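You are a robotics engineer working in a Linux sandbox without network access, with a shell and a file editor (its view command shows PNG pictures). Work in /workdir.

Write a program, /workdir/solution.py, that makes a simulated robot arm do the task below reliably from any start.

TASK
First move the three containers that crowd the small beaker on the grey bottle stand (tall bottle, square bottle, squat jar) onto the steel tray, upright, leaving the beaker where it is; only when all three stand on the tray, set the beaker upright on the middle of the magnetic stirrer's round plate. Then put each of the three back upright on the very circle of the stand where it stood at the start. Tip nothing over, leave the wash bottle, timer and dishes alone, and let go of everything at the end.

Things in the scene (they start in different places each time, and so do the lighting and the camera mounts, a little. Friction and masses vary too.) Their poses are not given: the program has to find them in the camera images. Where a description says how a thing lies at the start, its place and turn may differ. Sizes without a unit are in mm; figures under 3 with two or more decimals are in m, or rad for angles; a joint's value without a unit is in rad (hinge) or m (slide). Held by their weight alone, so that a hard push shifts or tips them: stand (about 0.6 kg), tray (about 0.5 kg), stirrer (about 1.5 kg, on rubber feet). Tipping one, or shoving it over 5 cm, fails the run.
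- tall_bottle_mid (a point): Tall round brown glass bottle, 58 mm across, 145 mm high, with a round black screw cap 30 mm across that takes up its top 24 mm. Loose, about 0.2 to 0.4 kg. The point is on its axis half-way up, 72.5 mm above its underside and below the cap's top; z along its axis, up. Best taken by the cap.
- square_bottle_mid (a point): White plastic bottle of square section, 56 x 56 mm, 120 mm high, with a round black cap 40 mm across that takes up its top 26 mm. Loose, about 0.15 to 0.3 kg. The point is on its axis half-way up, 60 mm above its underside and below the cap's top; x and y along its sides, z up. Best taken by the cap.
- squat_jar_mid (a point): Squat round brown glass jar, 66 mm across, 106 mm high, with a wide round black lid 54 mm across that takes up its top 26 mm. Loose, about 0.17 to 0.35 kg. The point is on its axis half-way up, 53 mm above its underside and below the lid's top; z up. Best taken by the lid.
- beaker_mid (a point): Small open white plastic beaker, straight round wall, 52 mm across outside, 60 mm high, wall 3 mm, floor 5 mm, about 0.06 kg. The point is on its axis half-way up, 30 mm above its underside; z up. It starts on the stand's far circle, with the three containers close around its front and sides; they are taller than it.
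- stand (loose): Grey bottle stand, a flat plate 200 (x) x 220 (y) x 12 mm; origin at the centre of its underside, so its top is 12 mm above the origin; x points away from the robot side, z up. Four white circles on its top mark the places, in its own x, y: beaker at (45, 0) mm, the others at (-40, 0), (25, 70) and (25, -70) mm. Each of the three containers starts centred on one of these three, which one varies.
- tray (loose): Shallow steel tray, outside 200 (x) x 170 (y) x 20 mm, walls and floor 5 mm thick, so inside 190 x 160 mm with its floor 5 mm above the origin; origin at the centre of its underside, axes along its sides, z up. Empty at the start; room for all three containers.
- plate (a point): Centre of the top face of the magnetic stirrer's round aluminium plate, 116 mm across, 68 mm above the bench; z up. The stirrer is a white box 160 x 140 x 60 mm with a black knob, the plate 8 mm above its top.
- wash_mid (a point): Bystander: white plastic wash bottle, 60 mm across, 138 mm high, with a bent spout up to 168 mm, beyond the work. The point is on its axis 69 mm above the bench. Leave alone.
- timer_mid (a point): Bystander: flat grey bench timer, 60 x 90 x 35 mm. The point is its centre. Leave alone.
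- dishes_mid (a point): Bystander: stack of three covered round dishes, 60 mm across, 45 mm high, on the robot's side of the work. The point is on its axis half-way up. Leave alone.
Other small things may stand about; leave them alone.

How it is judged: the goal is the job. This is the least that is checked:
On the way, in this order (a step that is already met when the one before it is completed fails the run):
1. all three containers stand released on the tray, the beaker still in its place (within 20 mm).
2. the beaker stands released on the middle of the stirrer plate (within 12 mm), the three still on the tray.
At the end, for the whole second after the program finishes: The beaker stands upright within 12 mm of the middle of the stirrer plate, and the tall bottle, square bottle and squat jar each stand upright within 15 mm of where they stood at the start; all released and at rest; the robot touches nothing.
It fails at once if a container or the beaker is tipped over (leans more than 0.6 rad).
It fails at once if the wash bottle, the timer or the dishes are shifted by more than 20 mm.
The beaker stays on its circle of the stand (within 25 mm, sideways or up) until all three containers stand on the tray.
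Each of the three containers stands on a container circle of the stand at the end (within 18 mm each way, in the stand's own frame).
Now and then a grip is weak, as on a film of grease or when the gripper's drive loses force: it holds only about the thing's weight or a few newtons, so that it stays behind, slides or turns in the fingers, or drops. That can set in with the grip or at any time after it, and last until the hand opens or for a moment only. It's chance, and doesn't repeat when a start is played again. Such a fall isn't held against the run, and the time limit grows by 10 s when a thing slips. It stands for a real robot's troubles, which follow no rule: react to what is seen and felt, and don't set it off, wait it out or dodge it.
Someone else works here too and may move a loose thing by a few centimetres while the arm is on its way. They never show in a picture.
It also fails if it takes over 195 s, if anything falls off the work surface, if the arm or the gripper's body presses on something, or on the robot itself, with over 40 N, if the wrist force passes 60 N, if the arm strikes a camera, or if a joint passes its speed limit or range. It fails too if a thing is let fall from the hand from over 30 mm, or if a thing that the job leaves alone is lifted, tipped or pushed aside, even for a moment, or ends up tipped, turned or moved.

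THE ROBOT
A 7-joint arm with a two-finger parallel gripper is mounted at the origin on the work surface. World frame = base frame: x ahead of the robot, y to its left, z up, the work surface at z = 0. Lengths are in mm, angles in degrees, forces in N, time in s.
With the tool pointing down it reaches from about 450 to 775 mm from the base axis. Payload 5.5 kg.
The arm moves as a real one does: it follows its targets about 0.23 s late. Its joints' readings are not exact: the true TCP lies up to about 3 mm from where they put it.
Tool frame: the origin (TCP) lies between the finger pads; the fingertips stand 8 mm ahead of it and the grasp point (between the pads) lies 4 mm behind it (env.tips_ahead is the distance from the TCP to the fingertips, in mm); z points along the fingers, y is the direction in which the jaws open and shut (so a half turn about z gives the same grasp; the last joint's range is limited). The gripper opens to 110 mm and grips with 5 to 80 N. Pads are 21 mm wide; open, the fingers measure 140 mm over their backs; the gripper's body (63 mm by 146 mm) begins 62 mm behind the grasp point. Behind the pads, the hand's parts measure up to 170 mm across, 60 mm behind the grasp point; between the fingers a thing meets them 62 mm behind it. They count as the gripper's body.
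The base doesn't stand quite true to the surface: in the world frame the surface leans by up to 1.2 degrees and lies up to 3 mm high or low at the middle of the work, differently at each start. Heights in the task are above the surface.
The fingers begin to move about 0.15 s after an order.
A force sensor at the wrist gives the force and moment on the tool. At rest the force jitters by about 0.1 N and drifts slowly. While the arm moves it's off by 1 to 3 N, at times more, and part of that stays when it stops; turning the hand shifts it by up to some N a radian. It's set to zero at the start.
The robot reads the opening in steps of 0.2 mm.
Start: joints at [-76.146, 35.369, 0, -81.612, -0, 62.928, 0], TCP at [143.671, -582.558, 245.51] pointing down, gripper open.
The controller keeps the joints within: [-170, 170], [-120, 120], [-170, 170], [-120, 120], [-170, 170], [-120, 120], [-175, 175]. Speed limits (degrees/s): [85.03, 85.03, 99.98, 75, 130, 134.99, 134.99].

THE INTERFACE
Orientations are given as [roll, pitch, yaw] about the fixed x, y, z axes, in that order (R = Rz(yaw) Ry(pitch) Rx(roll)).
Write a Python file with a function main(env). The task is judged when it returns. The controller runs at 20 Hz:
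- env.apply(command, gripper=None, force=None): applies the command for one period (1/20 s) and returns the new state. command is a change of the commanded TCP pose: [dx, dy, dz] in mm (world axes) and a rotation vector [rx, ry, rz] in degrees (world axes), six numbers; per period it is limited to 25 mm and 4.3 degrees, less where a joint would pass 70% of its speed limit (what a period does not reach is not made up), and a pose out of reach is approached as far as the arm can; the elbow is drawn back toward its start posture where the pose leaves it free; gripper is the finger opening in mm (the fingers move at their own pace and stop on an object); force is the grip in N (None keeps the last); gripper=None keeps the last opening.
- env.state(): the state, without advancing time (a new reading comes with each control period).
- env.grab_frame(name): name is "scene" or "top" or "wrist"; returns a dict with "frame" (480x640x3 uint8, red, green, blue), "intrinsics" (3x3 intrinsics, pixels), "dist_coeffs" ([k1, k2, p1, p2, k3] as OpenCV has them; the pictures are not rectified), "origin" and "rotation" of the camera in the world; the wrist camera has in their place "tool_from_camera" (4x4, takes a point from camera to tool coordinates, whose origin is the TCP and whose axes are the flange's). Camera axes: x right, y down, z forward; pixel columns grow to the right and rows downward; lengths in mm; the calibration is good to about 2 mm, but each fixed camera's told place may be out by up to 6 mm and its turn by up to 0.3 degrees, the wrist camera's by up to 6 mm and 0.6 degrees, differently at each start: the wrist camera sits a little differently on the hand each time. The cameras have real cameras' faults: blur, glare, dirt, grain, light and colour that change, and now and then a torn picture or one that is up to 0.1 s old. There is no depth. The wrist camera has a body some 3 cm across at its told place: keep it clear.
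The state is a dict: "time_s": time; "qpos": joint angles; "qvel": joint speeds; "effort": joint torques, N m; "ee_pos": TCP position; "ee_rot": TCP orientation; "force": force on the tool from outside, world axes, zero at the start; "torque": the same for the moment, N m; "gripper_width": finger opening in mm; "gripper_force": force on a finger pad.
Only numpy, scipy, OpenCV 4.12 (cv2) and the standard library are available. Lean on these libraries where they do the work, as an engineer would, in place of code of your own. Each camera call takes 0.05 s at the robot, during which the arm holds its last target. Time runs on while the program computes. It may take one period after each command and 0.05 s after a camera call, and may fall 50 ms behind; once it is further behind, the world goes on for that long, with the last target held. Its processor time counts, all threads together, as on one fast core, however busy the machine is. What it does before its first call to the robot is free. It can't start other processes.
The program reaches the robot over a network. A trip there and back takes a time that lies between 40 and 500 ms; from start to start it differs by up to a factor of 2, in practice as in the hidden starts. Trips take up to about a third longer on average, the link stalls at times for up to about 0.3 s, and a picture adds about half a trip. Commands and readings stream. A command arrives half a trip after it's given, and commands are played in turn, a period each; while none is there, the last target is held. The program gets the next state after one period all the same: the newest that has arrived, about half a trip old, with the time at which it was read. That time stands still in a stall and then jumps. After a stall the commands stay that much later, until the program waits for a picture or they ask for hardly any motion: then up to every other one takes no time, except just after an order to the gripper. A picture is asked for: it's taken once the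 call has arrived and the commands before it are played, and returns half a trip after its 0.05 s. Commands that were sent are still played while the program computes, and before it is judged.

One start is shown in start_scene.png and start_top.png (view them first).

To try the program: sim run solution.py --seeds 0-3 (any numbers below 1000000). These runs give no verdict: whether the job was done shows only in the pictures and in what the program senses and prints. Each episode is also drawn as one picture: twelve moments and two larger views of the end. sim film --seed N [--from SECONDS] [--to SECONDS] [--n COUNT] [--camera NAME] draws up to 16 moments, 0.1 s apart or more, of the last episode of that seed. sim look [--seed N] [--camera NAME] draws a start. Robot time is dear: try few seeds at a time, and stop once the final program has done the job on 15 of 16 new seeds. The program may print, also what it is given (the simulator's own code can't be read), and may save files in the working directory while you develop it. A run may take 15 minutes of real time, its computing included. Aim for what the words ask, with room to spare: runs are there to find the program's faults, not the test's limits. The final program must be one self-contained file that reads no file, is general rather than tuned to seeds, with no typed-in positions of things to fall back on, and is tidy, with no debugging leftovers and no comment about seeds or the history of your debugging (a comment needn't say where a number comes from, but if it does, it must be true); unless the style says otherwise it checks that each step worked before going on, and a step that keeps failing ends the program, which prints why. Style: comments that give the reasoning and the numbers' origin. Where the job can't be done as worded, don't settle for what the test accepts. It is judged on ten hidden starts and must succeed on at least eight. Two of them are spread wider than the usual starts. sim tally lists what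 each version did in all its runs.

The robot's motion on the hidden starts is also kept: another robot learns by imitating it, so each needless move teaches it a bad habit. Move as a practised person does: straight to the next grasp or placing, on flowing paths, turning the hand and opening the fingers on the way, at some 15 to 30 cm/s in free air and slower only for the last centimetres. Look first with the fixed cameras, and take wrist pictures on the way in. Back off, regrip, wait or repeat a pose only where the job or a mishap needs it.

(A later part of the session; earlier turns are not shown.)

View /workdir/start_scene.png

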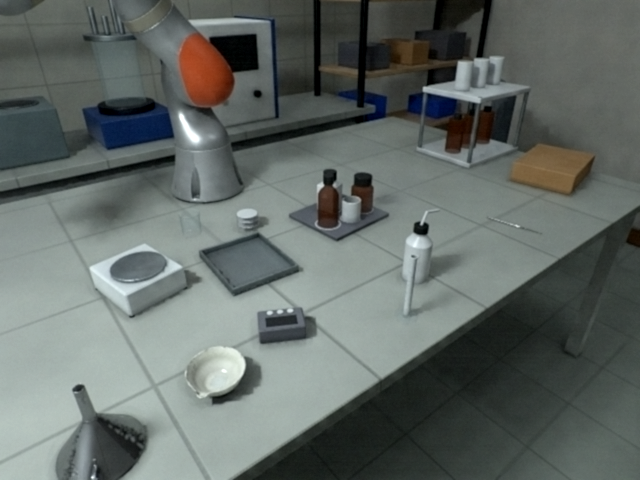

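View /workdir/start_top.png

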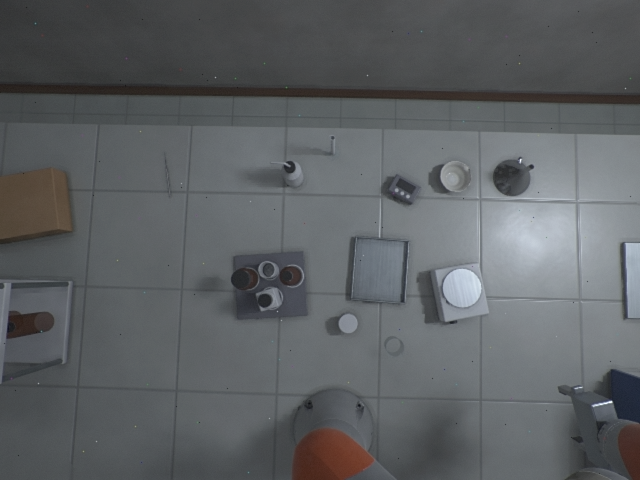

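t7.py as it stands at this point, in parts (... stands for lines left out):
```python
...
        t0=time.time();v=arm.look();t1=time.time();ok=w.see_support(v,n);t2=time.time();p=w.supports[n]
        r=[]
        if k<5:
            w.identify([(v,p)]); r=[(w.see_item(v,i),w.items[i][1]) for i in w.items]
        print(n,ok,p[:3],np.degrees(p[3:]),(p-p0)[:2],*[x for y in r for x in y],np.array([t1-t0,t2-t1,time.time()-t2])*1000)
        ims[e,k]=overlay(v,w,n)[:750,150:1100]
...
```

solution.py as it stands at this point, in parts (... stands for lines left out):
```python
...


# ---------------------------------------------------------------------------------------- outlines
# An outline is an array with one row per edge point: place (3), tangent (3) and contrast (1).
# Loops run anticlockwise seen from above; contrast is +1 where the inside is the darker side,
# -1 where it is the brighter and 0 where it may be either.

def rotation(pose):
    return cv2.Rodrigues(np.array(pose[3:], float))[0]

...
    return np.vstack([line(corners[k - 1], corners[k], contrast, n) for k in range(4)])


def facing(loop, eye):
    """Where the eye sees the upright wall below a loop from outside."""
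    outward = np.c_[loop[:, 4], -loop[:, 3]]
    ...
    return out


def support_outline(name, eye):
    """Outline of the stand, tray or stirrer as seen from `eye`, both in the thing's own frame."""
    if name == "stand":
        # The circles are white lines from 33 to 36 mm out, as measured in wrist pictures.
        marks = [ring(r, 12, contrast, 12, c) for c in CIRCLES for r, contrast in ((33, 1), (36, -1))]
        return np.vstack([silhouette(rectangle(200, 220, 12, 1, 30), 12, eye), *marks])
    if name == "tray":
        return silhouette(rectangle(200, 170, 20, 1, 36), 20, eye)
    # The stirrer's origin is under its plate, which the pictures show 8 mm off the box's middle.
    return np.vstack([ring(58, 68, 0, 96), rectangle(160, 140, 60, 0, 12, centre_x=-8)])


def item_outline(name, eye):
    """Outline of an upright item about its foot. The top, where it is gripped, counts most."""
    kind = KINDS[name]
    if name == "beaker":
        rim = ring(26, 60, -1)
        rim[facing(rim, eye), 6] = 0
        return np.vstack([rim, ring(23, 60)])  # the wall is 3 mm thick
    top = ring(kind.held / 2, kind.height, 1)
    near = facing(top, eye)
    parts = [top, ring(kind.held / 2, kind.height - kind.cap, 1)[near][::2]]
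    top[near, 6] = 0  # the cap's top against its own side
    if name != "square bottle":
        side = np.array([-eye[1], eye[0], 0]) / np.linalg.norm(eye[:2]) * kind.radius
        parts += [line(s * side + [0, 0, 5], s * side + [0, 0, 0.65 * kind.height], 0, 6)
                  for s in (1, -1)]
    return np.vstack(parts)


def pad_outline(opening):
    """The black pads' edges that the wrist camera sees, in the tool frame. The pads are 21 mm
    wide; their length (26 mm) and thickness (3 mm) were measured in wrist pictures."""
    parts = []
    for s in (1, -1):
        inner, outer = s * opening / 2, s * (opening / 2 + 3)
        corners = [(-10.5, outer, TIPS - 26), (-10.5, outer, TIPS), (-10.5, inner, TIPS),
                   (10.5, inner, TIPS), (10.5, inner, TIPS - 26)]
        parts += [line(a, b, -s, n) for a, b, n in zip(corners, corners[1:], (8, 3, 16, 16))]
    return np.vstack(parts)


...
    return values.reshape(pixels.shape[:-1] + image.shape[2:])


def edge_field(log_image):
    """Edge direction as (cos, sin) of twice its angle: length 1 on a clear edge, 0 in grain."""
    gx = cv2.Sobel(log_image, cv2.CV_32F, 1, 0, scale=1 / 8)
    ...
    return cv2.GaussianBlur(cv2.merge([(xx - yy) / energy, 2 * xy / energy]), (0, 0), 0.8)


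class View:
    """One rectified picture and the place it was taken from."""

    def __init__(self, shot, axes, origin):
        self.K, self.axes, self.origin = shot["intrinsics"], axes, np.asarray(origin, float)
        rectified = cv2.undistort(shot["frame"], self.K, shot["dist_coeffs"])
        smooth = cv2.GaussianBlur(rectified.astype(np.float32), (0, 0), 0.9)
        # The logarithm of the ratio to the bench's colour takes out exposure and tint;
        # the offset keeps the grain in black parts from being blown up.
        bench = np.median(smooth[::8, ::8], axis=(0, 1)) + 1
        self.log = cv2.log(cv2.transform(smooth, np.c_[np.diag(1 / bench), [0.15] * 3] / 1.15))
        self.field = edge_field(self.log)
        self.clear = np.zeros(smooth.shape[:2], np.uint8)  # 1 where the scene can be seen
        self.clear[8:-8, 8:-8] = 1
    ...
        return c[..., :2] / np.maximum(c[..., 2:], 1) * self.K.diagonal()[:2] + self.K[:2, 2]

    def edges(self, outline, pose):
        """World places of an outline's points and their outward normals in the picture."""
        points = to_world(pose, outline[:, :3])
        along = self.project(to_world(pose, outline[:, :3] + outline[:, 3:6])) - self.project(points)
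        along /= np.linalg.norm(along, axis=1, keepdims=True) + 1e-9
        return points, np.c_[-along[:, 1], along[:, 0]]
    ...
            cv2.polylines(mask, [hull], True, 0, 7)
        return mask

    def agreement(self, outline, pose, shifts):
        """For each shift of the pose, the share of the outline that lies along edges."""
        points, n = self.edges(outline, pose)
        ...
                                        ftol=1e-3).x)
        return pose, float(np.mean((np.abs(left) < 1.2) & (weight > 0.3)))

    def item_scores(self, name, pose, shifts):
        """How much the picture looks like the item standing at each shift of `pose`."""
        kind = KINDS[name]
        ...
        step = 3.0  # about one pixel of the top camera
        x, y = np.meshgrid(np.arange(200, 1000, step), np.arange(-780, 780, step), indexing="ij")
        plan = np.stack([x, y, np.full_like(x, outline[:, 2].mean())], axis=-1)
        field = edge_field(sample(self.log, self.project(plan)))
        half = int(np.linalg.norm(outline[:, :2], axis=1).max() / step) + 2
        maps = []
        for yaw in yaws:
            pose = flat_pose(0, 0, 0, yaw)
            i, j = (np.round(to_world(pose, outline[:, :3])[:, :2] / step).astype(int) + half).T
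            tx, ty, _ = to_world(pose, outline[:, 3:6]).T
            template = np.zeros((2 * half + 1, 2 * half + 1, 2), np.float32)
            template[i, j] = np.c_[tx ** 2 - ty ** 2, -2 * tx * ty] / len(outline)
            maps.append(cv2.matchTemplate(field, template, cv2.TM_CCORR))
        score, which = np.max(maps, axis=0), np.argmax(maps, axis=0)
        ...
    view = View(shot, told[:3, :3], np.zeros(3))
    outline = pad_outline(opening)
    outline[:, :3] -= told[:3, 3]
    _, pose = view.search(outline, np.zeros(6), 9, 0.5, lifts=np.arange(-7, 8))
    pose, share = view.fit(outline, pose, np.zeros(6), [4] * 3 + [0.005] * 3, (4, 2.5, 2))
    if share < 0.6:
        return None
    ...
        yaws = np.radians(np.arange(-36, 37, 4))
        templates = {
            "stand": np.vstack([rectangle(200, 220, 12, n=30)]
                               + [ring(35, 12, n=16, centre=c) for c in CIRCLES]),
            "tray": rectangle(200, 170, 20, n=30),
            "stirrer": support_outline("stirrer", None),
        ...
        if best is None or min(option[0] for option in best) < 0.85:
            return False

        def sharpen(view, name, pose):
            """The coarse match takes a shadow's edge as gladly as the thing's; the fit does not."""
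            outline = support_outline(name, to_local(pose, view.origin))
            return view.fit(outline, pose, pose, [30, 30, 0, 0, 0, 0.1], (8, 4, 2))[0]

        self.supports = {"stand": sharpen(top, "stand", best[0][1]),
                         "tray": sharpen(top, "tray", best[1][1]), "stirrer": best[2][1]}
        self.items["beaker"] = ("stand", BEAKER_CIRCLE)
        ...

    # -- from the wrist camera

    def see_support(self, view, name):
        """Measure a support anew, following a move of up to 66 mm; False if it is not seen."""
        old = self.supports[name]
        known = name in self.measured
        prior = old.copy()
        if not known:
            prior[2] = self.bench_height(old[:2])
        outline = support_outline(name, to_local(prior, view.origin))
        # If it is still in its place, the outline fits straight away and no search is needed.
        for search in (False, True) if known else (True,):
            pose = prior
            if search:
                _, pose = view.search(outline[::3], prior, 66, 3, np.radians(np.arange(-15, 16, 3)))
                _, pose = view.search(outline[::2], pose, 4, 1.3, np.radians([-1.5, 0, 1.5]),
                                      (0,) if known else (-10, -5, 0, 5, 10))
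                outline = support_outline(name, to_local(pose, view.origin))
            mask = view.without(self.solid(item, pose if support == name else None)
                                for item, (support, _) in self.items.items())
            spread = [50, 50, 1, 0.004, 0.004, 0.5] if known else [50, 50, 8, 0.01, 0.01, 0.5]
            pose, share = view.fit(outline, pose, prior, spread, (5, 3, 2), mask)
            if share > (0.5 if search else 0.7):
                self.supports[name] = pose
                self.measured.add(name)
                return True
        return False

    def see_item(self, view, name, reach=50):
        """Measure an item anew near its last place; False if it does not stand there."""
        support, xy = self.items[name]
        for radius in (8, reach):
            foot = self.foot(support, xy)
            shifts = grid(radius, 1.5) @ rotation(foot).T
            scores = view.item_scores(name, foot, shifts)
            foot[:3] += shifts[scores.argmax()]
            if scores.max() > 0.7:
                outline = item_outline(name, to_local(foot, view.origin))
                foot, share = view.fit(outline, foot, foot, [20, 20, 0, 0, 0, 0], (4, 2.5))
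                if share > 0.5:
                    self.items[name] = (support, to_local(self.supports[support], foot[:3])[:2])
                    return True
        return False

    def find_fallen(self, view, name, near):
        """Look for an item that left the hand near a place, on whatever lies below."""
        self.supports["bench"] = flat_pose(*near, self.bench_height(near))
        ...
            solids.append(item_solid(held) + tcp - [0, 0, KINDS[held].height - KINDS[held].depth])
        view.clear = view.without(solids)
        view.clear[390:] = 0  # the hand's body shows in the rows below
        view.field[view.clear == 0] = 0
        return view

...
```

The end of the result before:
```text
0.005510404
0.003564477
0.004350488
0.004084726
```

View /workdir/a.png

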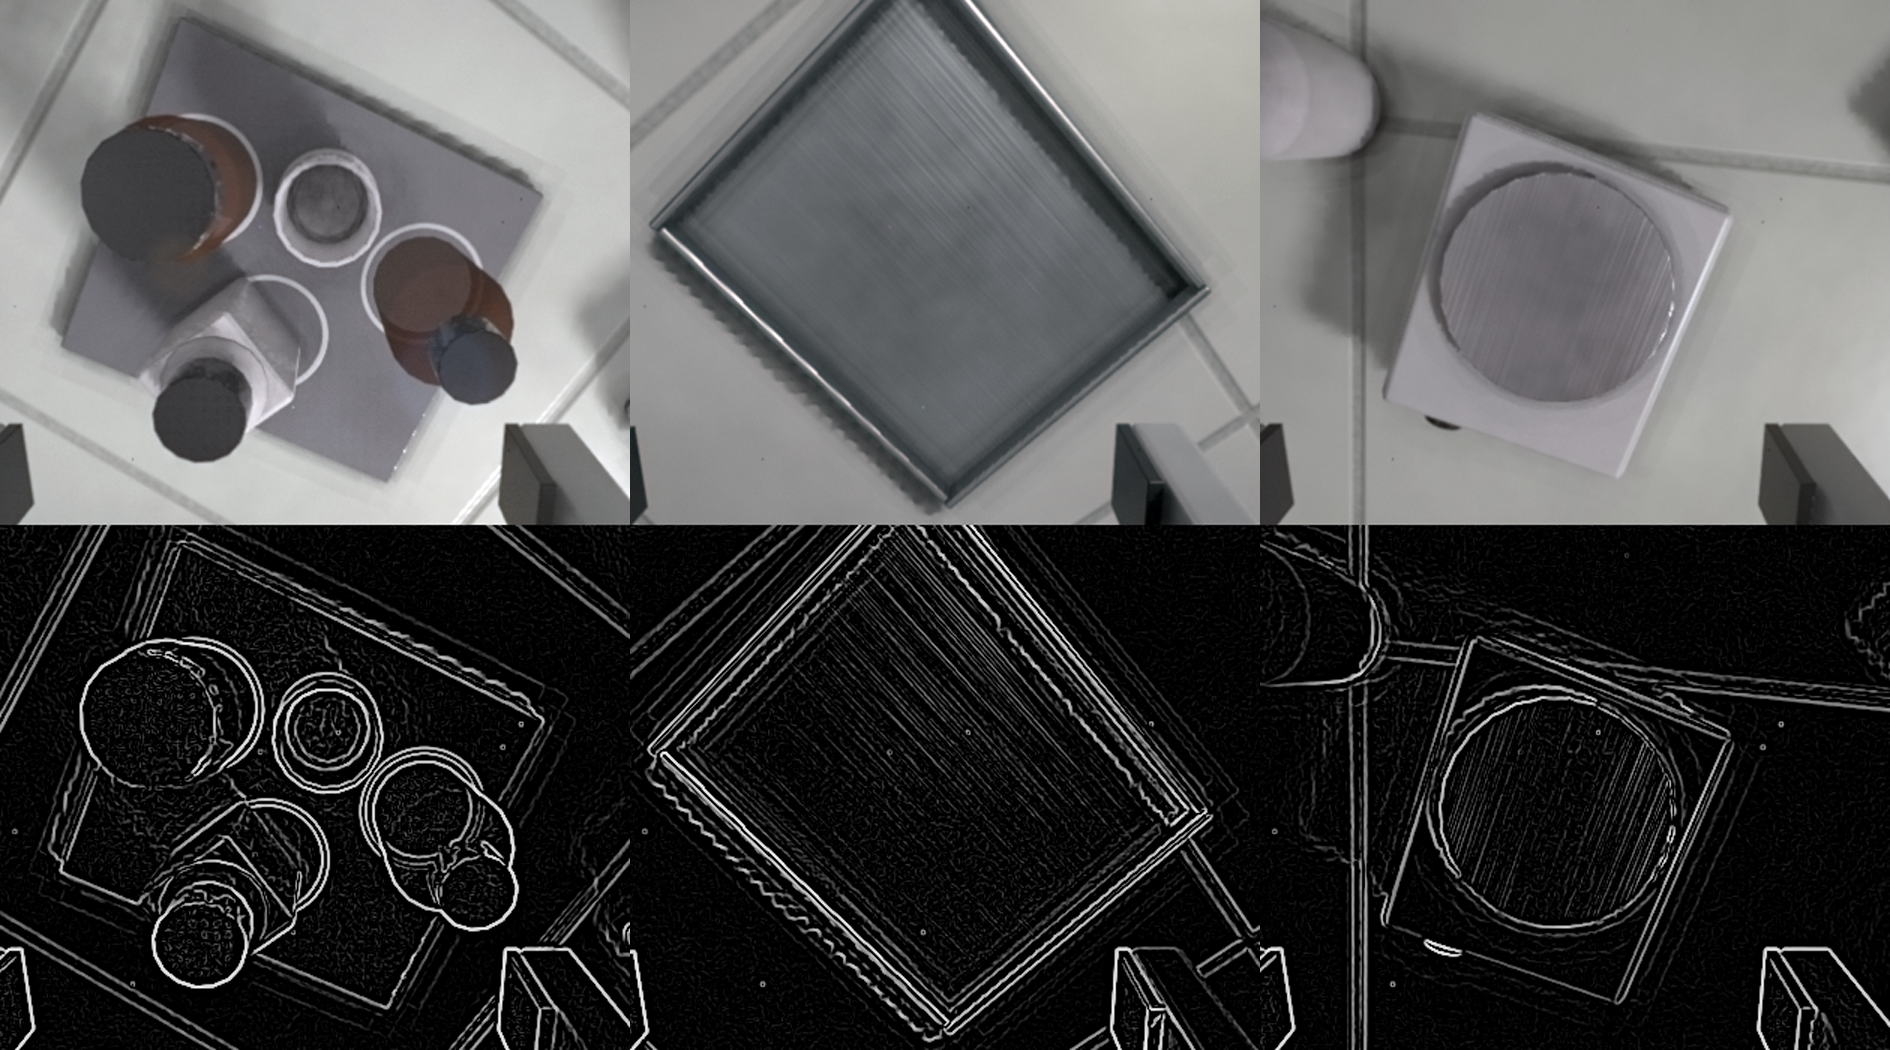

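```bash
cd /workdir; python3 - <<'E'
s=open('solution.py').read()
def rep(a,b,new):
    global s
    i=s.index(a);j=s.index(b,i);s=s[:i]+new+s[j:]
rep('# An outline is an array','def rotation','''# An outline is an array with one row per edge point: its place (3) and its tangent (3).
# Loops run anticlockwise seen from above.

''')
rep('def ring(','def facing','''def ring(radius, z, n=40, centre=(0, 0)):
    angle = np.arange(n) * 2 * np.pi / n
    c, s = np.cos(angle), np.sin(angle)
    return np.c_[centre[0] + radius * c, centre[1] + radius * s, np.full(n, z), -s, c, np.zeros(n)]


def line(a, b, n):
    a, b = np.asarray(a, float), np.asarray(b, float)
    points = np.linspace(a, b, n + 2)[1:-1]  # the ends are corners, where edges blur
    return np.c_[points, np.tile((b - a) / np.linalg.norm(b - a), (n, 1))]


def rectangle(size_x, size_y, z, n=30, centre_x=0):
    corners = [(centre_x + i * size_x / 2, j * size_y / 2, z)
               for i, j in ((1, -1), (1, 1), (-1, 1), (-1, -1))]
    return np.vstack([line(corners[k - 1], corners[k], n) for k in range(4)])


''')
rep('def support_outline','def grid','''def support_outline(name, eye):
    """Outline of the stand, tray or stirrer as seen from `eye`, both in the thing's own frame."""
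    if name == "stand":
        # The circles are white lines from 33 to 36 mm out, as measured in wrist pictures.
        marks = [ring(radius, 12, 28, centre) for centre in CIRCLES for radius in (33, 36)]
        return np.vstack([silhouette(rectangle(200, 220, 12), 12, eye), *marks])
    if name == "tray":
        return np.vstack([silhouette(rectangle(200, 170, 20, 40), 20, eye),
                          rectangle(190, 160, 20, 16)])
    # The stirrer's origin is under its plate, which the pictures show 8 mm off the box's middle.
    return np.vstack([ring(58, 68, 96), rectangle(160, 140, 60, 12, centre_x=-8)])


def item_outline(name, eye):
    """Outline of an upright item about its foot. The top, where it is gripped, counts most."""
    kind = KINDS[name]
    if name == "beaker":
        return np.vstack([ring(26, 60), ring(23, 60, 20)])  # the wall is 3 mm thick
    lower = ring(kind.held / 2, kind.height - kind.cap, 20)
    parts = [ring(kind.held / 2, kind.height), lower[facing(lower, eye)]]
    if name != "square bottle":
        side = np.array([-eye[1], eye[0], 0]) / np.linalg.norm(eye[:2]) * kind.radius
        parts += [line(s * side + [0, 0, 5], s * side + [0, 0, 0.65 * kind.height], 6)
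                  for s in (1, -1)]
    return np.vstack(parts)


def pad_outline(opening):
    """The black pads' edges that the wrist camera sees, in the tool frame. The pads are 21 mm
    wide; their length (26 mm) and thickness (3 mm) were measured in wrist pictures."""
    parts = []
    for s in (1, -1):
        inner, outer = s * opening / 2, s * (opening / 2 + 3)
        corners = [(-10.5, outer, TIPS - 26), (-10.5, outer, TIPS), (-10.5, inner, TIPS),
                   (10.5, inner, TIPS), (10.5, inner, TIPS - 26)]
        parts += [line(a, b, n) for a, b, n in zip(corners, corners[1:], (8, 3, 16, 16))]
    return np.vstack(parts)


''')
rep('def edge_field','class View','''def edge_fields(log_image):
    """Edge directions as (cos, sin) of twice their angle, near 1 long on an edge, 0 in grain.

    The broad field suits a coarse search. The crisp one keeps only what stands out from the
    gradient around it, which tells a thing's own edge from the softer edge of its shadow.
    """
    gx = cv2.Sobel(log_image, cv2.CV_32F, 1, 0, scale=1 / 8)
    gy = cv2.Sobel(log_image, cv2.CV_32F, 0, 1, scale=1 / 8)
    mean = np.full((1, 3), 1 / 3, np.float32)
    xx, yy, xy = (cv2.transform(a * b, mean) for a, b in ((gx, gx), (gy, gy), (gx, gy)))
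    energy = xx + yy + np.float32(1e-9)
    # Most of a picture is plain bench, so the median energy measures the grain.
    floor = max(0.018 ** 2, 5 * float(np.median(energy[::8, ::8])))
    ridge = np.sqrt(energy)
    ridge = np.maximum(ridge - cv2.GaussianBlur(ridge, (0, 0), 1.6), 0)
    broad, crisp = 1 / (energy + floor), ridge / (ridge + floor ** 0.5) / energy
    return [cv2.GaussianBlur(cv2.merge([(xx - yy) * scale, 2 * xy * scale]), (0, 0), blur)
            for scale, blur in ((broad, 0.9), (crisp, 0.6))]


def doubled(directions):
    """Unit vectors in the fields' form."""
    x, y = directions.T
    return np.c_[x * x - y * y, 2 * x * y].astype(np.float32)


''')
s=s.replace("(0, 0), 0.9)\n        # The log","(0, 0), 0.7)\n        # The log").replace("self.field = edge_field(self.log)","self.broad, self.crisp = edge_fields(self.log)")
s=s.replace("their outward normals","their normals").replace("outline[:, 3:6]","outline[:, 3:]")
rep('    def agreement','    def item_scores','''    def agreement(self, outline, pose, shifts, crisp=False):
        """For each shift of the pose, how much of the outline lies along edges."""
        points, normals = self.edges(outline, pose)
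        # Single precision and separate coordinates: this is where the time goes.
        seen = ((points - self.origin) @ self.axes @ self.K.T).astype(np.float32)
        moved = (shifts @ self.axes @ self.K.T).astype(np.float32)
        u, v, depth = (seen[:, k] + moved[:, k, None] for k in range(3))
        field = cv2.remap(self.crisp if crisp else self.broad, u / depth, v / depth, cv2.INTER_LINEAR)
        return field.reshape(len(shifts), -1) @ doubled(normals).ravel() / len(points)

    def search(self, outline, pose, reach, step, turns=(0,), lifts=(0,), crisp=False):
        """Best (score, pose) on a grid round a pose."""
        shifts = grid(reach, step)
        found = []
        for turn, lift in itertools.product(turns, lifts):
            start = pose + flat_pose(0, 0, lift, turn)
            scores = self.agreement(outline, start, shifts, crisp)
            found.append((scores.max(), start + flat_pose(*shifts[scores.argmax()])))
        return max(found, key=lambda f: f[0])

    def fit(self, outline, pose, prior, spread, windows=(2.5, 1.5)):
        """Draw a pose onto the nearest edges, looked for within each of `windows` pixels in turn.

        `prior` and `spread` say what is known beforehand; a spread of 0 holds that part fixed.
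        Returns the pose and the share of the outline that ended within a pixel of an edge.
        """
        spread = np.asarray(spread, float)
        free = spread > 0
        pose = pose.copy()
        for window in windows:
            points, normals = self.edges(outline, pose)
            pixels = self.project(points)
            steps = np.arange(-window, window + 0.1, 0.25)
            field = sample(self.crisp, pixels[:, None] + steps[:, None] * normals[:, None])
            strength = np.maximum(np.sum(field * doubled(normals)[:, None], axis=2), 0)
            # The middle of the strongest ridge, the nearer one being preferred.
            peak = steps[np.argmax(strength * np.exp(-0.5 * (steps / window) ** 2), axis=1)]
            ridge = strength * (np.abs(steps - peak[:, None]) <= 1)
            offsets = ridge @ steps / (ridge.sum(axis=1) + 1e-9)
            targets = pixels + offsets[:, None] * normals
            weight = np.minimum(ridge.max(axis=1) / 0.4, 1)

            def errors(values):
                pose[free] = values
                return np.sum((self.project(to_world(pose, outline[:, :3])) - targets) * normals, 1)

            def residuals(values, scale=0.4 * window):
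                # The arctangent caps the pull of points that caught the wrong edge.
                return np.r_[weight * scale * np.arctan(errors(values) / scale),
                             (values - prior[free]) / spread[free]]

            left = errors(least_squares(residuals, pose[free], x_scale=spread[free], method="lm",
                                        ftol=1e-3).x)
        return pose, float(np.mean((np.abs(left) < 1) & (weight > 0.4)))

    def in_sight(self, outline, pose, solids=()):
        """The part of an outline that neither the hand nor the solids hide."""
        pixels = self.project(to_world(pose, outline[:, :3]))
        return outline[sample(self.without(solids), pixels) > 0]

''')
s=s.replace("field = edge_field(sample(self.log, self.project(plan)))","field, _ = edge_fields(sample(self.log, self.project(plan)))")
s=s.replace('''            tx, ty, _ = to_world(pose, outline[:, 3:]).T
''','').replace("np.c_[tx ** 2 - ty ** 2, -2 * tx * ty] / len(outline)","doubled(to_world(pose, outline[:, 3:])[:, :2] * [1, -1]) / len(outline)")
s=s.replace("lifts=np.arange(-7, 8))","lifts=np.arange(-7, 8), crisp=True)").replace("[4] * 3 + [0.005] * 3, (4, 2.5, 2))","[4] * 3 + [0.005] * 3)")
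s=s.replace("view.field[view.clear == 0] = 0","view.broad[view.clear == 0] = view.crisp[view.clear == 0] = 0")
rep('        def sharpen','        self.supports = {"stand"','''        def sharpen(view, name, pose):
            outline = support_outline(name, to_local(pose, view.origin))
            return view.search(outline, pose, 24, 1.5, np.radians(np.arange(-3, 4)), crisp=True)[1]

''')
rep('    def see_support','    def find_fallen','''    def see_support(self, view, name):
        """Measure a support anew, following a move of up to 66 mm; False if it is not seen."""
        prior = self.supports[name].copy()
        known = name in self.measured
        if not known:
            prior[2] = self.bench_height(prior[:2])
        # Height and lean do not change, so once measured they are only nudged.
        spread = [50, 50, 0.7, 0.002, 0.002, 0.5] if known else [50, 50, 8, 0.008, 0.008, 0.5]
        outline = support_outline(name, to_local(prior, view.origin))
        _, pose = view.search(outline[::3], prior, 66, 3, np.radians(np.arange(-15, 16, 3)))
        outline = support_outline(name, to_local(pose, view.origin))
        visible = view.in_sight(outline, pose, [self.solid(item, pose if support == name else None)
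                                                for item, (support, _) in self.items.items()])
        if len(visible) < 0.2 * len(outline):
            return False
        # The coarse match may sit on shadows, but those run parallel: its turn is soon right.
        _, pose = view.search(visible, pose, 16, 1.3, np.radians([-2, -1, 0, 1, 2]), crisp=True)
        pose, _ = view.fit(visible, pose, pose, [50, 50, 0, 0, 0, 0.5], (2.5,))
        _, pose = view.search(visible, pose, 10, 1, lifts=(0,) if known else np.arange(-14, 15, 2),
                              crisp=True)
        pose, share = view.fit(visible, pose, prior, spread)
        if share < 0.4:
            return False
        self.supports[name] = pose
        self.measured.add(name)
        return True

    def see_item(self, view, name, reach):
        """Measure an item anew near its last place; False if it does not stand there."""
        support, xy = self.items[name]
        foot = self.foot(support, xy)
        shifts = grid(reach, 2) @ rotation(foot).T
        scores = view.item_scores(name, foot, shifts)
        foot[:3] += shifts[scores.argmax()]
        outline = item_outline(name, to_local(foot, view.origin))
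        _, foot = view.search(outline, foot, 6, 0.5, crisp=True)
        foot, share = view.fit(outline, foot, foot, [20, 20, 0, 0, 0, 0])
        if scores.max() < 0.7 or share < 0.4:
            return False
        self.items[name] = (support, to_local(self.supports[support], foot[:3])[:2])
        return True

''')
s=s.replace("ring(35, 12, n=16, centre=c)","ring(35, 12, 16, c)").replace("12, n=30)","12)").replace("20, n=30)","20)")
open('solution.py','w').write(s)
E
sed -i 's/w.see_item(v,i)/w.see_item(v,i,20)/' t7.py
OMP_NUM_THREADS=1 python3 t5.py | cut -c1-290;OMP_NUM_THREADS=1 python3 t7.py
```

View /workdir/a.png

```text
0 [ 2.8 -1.  -1.5 -0.2  0.1 -0.2  9.8] [ 2.8 -1.  -1.5 -0.2  0.1 -0.2  9.8] [ 2.8 -1.  -1.5 -0.2  0.1 -0.2 10. ] 0.03
1 [ 2.1  4.9 -0.5 -0.1  0.  -0.1 10. ] [ 2.1  4.9 -0.5 -0.1  0.  -0.1 10. ] [ 2.1  4.9 -0.5 -0.1  0.  -0.1 10. ] 0.04
2 [-1.2  0.9  5.  -0.1  0.  -0.2 10. ] [-1.2  0.9  5.  -0.1  0.  -0.2 10. ] [-1.2  0.9  5.  -0.1 -0.  -0.2 10. ] 0.03
3 [-4.3 -0.5  2.9  0.1 -0.   0.2  9.9] [-4.3 -0.5  2.8  0.1 -0.   0.2  9.9] [-4.3 -0.5  2.9  0.1 -0.   0.2  9.9] 0.03
4 [-0.7  0.8 -2.2 -0.1  0.  -0.1 10. ] [-0.7  0.8 -2.2 -0.1  0.  -0.1 10. ] [-0.8  0.8 -2.2 -0.1  0.  -0.1 10. ] 0.03
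5 [ 4.2  0.2  1.3  0.2  0.1  0.3 10. ] [ 4.2  0.2  1.3  0.2  0.1  0.3 10. ] [ 4.2  0.2  1.3  0.2  0.1  0.3 10. ] 0.03
6 [ 1.3  3.  -0.5  0.2  0.   0.3 10. ] [ 1.3  3.1 -0.5  0.2  0.   0.3 10. ] [ 1.3  3.1 -0.5  0.2  0.   0.3 10. ] 0.03
7 [-0.1 -1.3 -1.   0.1 -0.   0.  10. ] [-0.1 -1.3 -1.   0.1 -0.   0.  10. ] [-0.1 -1.3 -1.   0.1 -0.   0.  10. ] 0.03
8 [-0.   2.6 -0.8 -0.1  0.  -0.2 10. ] [-0.   2.6 -0.9 -0.1  0.  -0.2 10. ] [-0.   2.6 -0.9 -0.1  0.  -0.2 10. ] 0.03
9 [-0.1 -1.  -3.9 -0.1  0.  -0.1 10. ] [-0.2 -1.  -3.9 -0.1  0.1 -0.1  9.7] [-0.2 -1.  -3.9 -0.1  0.  -0.1  9.9] 0.04
10 [ 3.3  4.5  3.3 -0.2  0.  -0.1 10. ] [ 3.3  4.5  3.3 -0.2  0.  -0.1 10. ] [ 3.3  4.5  3.3 -0.2  0.  -0.1 10. ] 0.03
11 [-2.3  1.3 -3.4 -0.   0.   0.1 10. ] [-2.3  1.3 -3.4 -0.   0.   0.1 10. ] [-2.3  1.2 -3.4 -0.   0.   0.1 10. ] 0.04
12 [ 4.6 -0.6  2.6  0.2  0.   0.2 10. ] [ 4.6 -0.6  2.5  0.2  0.   0.2 10. ] [ 4.6 -0.6  2.6  0.2  0.   0.2 10. ] 0.03
13 [-0.1 -1.9 -2.1  0.2  0.   0.1 10. ] [-0.1 -1.9 -2.1  0.2  0.   0.1 10. ] [-0.1 -1.9 -2.1  0.2  0.   0.1 10. ] 0.03
14 [ 2.3 -0.5 -0.6 -0.1  0.  -0.  10. ] [ 2.3 -0.5 -0.6 -0.1  0.  -0.  10. ] [ 2.3 -0.5 -0.6 -0.1  0.  -0.  10. ] 0.03
15 [-1.3  6.2 -3.3 -0.1  0.   0.   9.9] [-1.3  6.2 -3.3 -0.1  0.1 -0.   9.9] [-1.3  6.2 -3.3 -0.1  0.1  0.  10. ] 0.04
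[ 0.7  1.1 -0.3  0.   0.   0.  10. ] [2.4 2.4 2.5 0.1 0.  0.2 0.1]
0 True [468.5 411.  -17. ] [ 438.5 -184.5    3. ] [542.  75. -16.] [-42.5   0. ] [ 27.5 -75. ] [30. 65.] [758. 141.] 1.28
0 True [468.5 411.  -17. ] [ 438.5 -184.5    3. ] [542.  75. -16.] [-42.5   0. ] [ 27.5 -75. ] [30. 65.] [758. 141.] 1.32
1 True [ 435.5 -390.    16. ] [443.  367.5  -1. ] [515. -69.   0.] [30.  67.5] [-35.   0.] [ 30. -70.] [734. 174.] 1.26
1 True [ 434. -390.   16.] [441.5 367.5  -1. ] [515. -69.   0.] [30.  67.5] [-32.5  -2.5] [ 30. -70.] [734. 174.] 1.24
2 True [495.5 105.  -15. ] [ 617. -309.   -6.] [443. 393.   0.] [-40.   5.] [ 27.5 -72.5] [27.5 67.5] [743. 219.] 1.26
2 True [495.5 105.  -15. ] [ 617. -309.   -6.] [443. 393.   0.] [-40.   5.] [ 27.5 -72.5] [27.5 67.5] [743. 219.] 1.23
3 True [479. 417.  -7.] [483.5 123.   -9. ] [ 491. -198.  -12.] [27.5 67.5] [ 25.  -72.5] [-45. -10.] [740. 168.] 1.18
3 True [479. 417.  -7.] [483.5 123.   -9. ] [ 491. -198.    0.] [27.5 67.5] [ 25.  -72.5] [-45. -10.] [740. 168.] 1.18
4 True [ 422.  -259.5    3. ] [627.5 253.5  -6. ] [491.  27.   0.] [-60.  -12.5] [ 22.5 -65. ] [32.5 67.5] [776. 144.] 1.21
4 True [ 422.  -259.5    3. ] [627.5 253.5  -6. ] [491.  27.   0.] [-60.  -12.5] [ 22.5 -65. ] [32.5 67.5] [776. 144.] 1.18
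5 True [468.5  40.5 -14. ] [ 651.5 -249.    -8. ] [419. 345. -12.] [27.5 67.5] [ 27.5 -72.5] [-35.   -2.5] [752. 171.] 1.21
5 True [468.5  40.5 -14. ] [ 651.5 -249.    -8. ] [419. 345. -12.] [27.5 67.5] [ 27.5 -72.5] [-35.   -2.5] [752. 171.] 1.26
6 True [611. -81.  11.] [444.5 306.   -3. ] [ 587. -405.   -8.] [-40.   5.] [25.  77.5] [ 27.5 -67.5] [746. 183.] 1.28
6 True [611. -81.  11.] [444.5 306.   -3. ] [ 587. -405.   -8.] [-40.   5.] [27.5 72.5] [ 25.  -67.5] [746. 183.] 1.31
7 True [551. 372.  10.] [ 492.5 -348.     7. ] [662.  60. -16.] [ 27.5 -72.5] [-47.5  15. ] [27.5 62.5] [743. 198.] 1.34
7 True [551. 372.  10.] [ 492.5 -348.     7. ] [662.  60. -16.] [ 27.5 -72.5] [-47.5  15. ] [27.5 65. ] [746. 198.] 1.32
8 True [563. 192.  -9.] [ 467. -354.    5.] [623. -93.  -4.] [ -5. -65.] [-50.   22.5] [25. 65.] [746. 198.] 1.28
8 True [563. 192.  -9.] [ 467. -354.    5.] [623. -93.  -4.] [ -5. -65.] [-50.   22.5] [25.  67.5] [746. 198.] 1.23
9 True [485.  199.5  -4. ] [ 554. -111.   -2.] [ 515. -393.   12.] [ 27.5 -72.5] [-37.5  -5. ] [30.  62.5] [749. 150.] 1.23
9 True [483.5 198.   -4. ] [ 554. -111.   -2.] [ 515. -393.   12.] [ 27.5 -72.5] [-37.5  -5. ] [27.5 65. ] [749. 153.] 1.22
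10 True [468.5 405.  -11. ] [ 555.5 -379.5    6. ] [563.  69.  -4.] [ 27.5 -75. ] [30. 65.] [-37.5  -7.5] [755. 135.] 1.24
10 True [468.5 405.  -11. ] [ 555.5 -379.5    6. ] [563.  69.  -4.] [ 27.5 -75. ] [30. 65.] [-37.5  -7.5] [755. 135.] 1.25
11 True [480.5 415.5 -11. ] [ 536. -189.   -7.] [515. 132.   0.] [-40.   -2.5] [25.  67.5] [ 25. -70.] [797. 159.] 1.22
11 True [480.5 415.5 -11. ] [ 536. -189.   -7.] [515. 132.   0.] [-40.   -2.5] [25.  67.5] [ 25. -70.] [797. 159.] 1.25
12 True [ 603.5 -111.   -16. ] [459.5 415.5  -6. ] [ 560. -396.    0.] [30. 70.] [-37.5   2.5] [ 27.5 -67.5] [716. 126.] 1.24
12 True [ 605. -111.  -16.] [459.5 415.5  -6. ] [ 566. -399.    0.] [30. 70.] [-37.5   2.5] [ 27.5 -67.5] [716. 126.] 1.21
13 True [521.  265.5  -7. ] [ 552.5 -352.5   -8. ] [587. -36.  12.] [-37.5  -5. ] [27.5 62.5] [ 27.5 -75. ] [749. 216.] 1.26
13 True [521. 264.  -8.] [ 552.5 -352.5   -8. ] [587. -36.  12.] [-37.5  -5. ] [27.5 65. ] [ 27.5 -75. ] [749. 216.] 1.23
14 True [ 416.  -358.5   13. ] [590.  385.5   5. ] [500. -72. -12.] [ 27.5 -70. ] [30. 70.] [-45.   5.] [782. 219.] 1.22
14 True [ 416.  -358.5   13. ] [590.  385.5   5. ] [500. -72. -16.] [ 27.5 -70. ] [30. 70.] [-45.   5.] [782. 219.] 1.22
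15 True [609.5 -22.5 -16. ] [507.5 397.5  -2. ] [ 551. -339.   12.] [22.5 67.5] [ 27.5 -70. ] [-42.5  -5. ] [800. 150.] 1.24
15 True [609.5 -22.5 -16. ] [507.5 397.5  -2. ] [ 551. -339.   12.] [22.5 67.5] [ 27.5 -70. ] [-42.5  -5. ] [800. 150.] 1.26
1.00 |0.70 0.80 0.65 0.77 0.91 0.90 stand True [ 424.3 -249.2   -8.7] [-0.1 -0.2  2.4] [ 2.3 10.3] True [42.8 -0.2] True [-59.3 -19.2] True [ 21.2 -71.4] True [22.8 69.3] [20.3 29.5 39.2]
|0.64 0.81 0.72 0.74 0.87 0.89 stand True [ 423.8 -249.7   -9.9] [-0.1 -0.3  2.3] [1.8 9.8] True [43.3 -0.9] True [-58.8 -19.9] True [ 21.7 -71.9] True [23.  69.2] [15.5 30.  37.8]
|0.62 0.82 0.75 0.61 1.00 0.78 stand True [ 423.1 -249.7  -11.3] [-0.3 -0.3  2.6] [1.1 9.8] True [43.6 -1.7] True [-59.4 -20.9] True [ 21.9 -73.1] True [23.2 69.1] [14.4 31.1 42.8]
|0.44 0.89 0.82 0.72 0.91 0.66 stand True [ 422.3 -249.8  -12.2] [-0.2 -0.4  2.5] [0.3 9.7] True [44.5 -1.6] True [-59.5 -20.8] True [ 23.  -73.1] True [23.7 69.9] [15.  32.3 46. ]
|0.73 0.95 tray True [609.8 260.1 -11. ] [ 0.7  0.4 -6.7] [-17.7   6.6] [16.6 42.   0. ]
|0.67 0.95 tray True [610.3 259.6  -9.7] [ 0.9 -0.  -6.8] [-17.2   6.1] [15.8 43.8  0. ]
|0.56 0.81 stirrer True [491.2  36.6  -8.4] [-0.  -0.1 -0. ] [0.2 9.6] [16.7 29.2  0. ]
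|0.46 0.88 stirrer True [491.3  36.1  -8.8] [-0.2  0.1 -0.3] [0.3 9.1] [16.2 33.4  0. ]
1.00 |0.77 0.88 0.93 0.77 0.76 0.80 stand True [563.3 192.5   2.5] [  0.1   0.2 -10.1] [0.3 0.5] True [52.1 -5.2] True [ -6.2 -63. ] True [-49.9  20.2] True [24.2 69.2] [23.8 35.1 43.3]
|0.77 0.85 0.92 0.74 0.82 0.73 stand True [563.9 191.9   1.5] [  0.1   0.2 -10. ] [ 0.9 -0.1] True [52.  -5.4] True [ -6.5 -63.1] True [-49.4  19.9] True [23.9 69.2] [15.4 33.1 40.5]
|0.75 0.86 0.90 0.75 0.69 0.78 stand True [564.3 191.8   1.1] [  0.3   0.  -10. ] [ 1.3 -0.2] True [52.  -5.3] True [ -6.3 -62.9] True [-49.5  20.5] True [24.2 69.7] [14.9 32.7 42.8]
|0.74 0.85 0.92 0.52 0.69 0.75 stand True [564.5 191.7   1.4] [ 0.4 -0.1 -9.9] [ 1.5 -0.3] True [52.3 -5.1] True [ -6.  -63.1] True [-49.4  20.5] True [24.5 69.8] [17.2 36.  49.2]
|0.67 0.90 tray True [ 470.8 -370.9  -15.9] [0.2 0.1 5.3] [  3.8 -16.9] [16.5 39.1  0. ]
|0.50 0.88 tray True [ 471.4 -371.2  -14.8] [0.3 0.3 5.3] [  4.4 -17.2] [15.9 37.1  0. ]
|0.65 0.81 stirrer True [627.1 -87.3  -2.8] [ 0.  -0.  -7.3] [4.1 5.7] [14.9 29.4  0.1]
|0.49 0.82 stirrer True [627.6 -88.1  -2.4] [-0.2 -0.2 -6.6] [4.6 4.9] [17.4 33.9  0. ]
1.00 |0.60 0.90 0.80 0.72 1.00 0.69 stand True [544.3 372.7  -8.7] [-0.   0.3  9. ] [-6.7  2.2] True [45.8 -0.3] True [ 26.4 -70.3] True [-49.2  15.9] True [26.5 71.2] [16.  35.2 44.8]
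|0.57 0.95 0.88 0.72 0.94 0.67 stand True [544.4 371.7  -7.7] [0.1 0.3 9.1] [-6.6  1.2] True [45.8 -0.1] True [ 26.1 -70.2] True [-49.2  16.3] True [26.7 71.2] [14.9 33.4 42.3]
|0.65 0.93 0.90 0.74 0.86 0.60 stand True [544.3 371.   -7.7] [0.  0.5 9.1] [-6.7  0.5] True [45.6  0. ] True [ 25.5 -70.4] True [-49.8  16.3] True [26.1 71.4] [15.9 34.6 45.7]
|0.65 0.95 0.87 0.54 0.94 0.60 stand True [544.2 370.7  -7.5] [0.1 0.5 9. ] [-6.8  0.2] True [45.5  0. ] True [ 25.1 -71.1] True [-50.6  16.2] True [25.4 71.6] [16.5 35.8 46.4]
|0.75 0.91 tray True [ 484.2 -365.1   -8.2] [-0.7  0.3  6.6] [ -8.3 -17.1] [17.9 36.3  0. ]
|0.63 0.86 tray True [ 461.6 -378.8   -9.5] [-0.1 -0.3  6.6] [-30.9 -30.8] [18.2 38.1  0. ]
|0.59 0.77 stirrer True [659.8  61.1  -4.7] [  0.1   0.3 -15.8] [-2.2  1.1] [15.5 30.7  0. ]
|0.43 0.78 stirrer True [659.8  60.2  -4. ] [  0.2   0.1 -16.5] [-2.2  0.2] [15.1 30.6  0. ]
```

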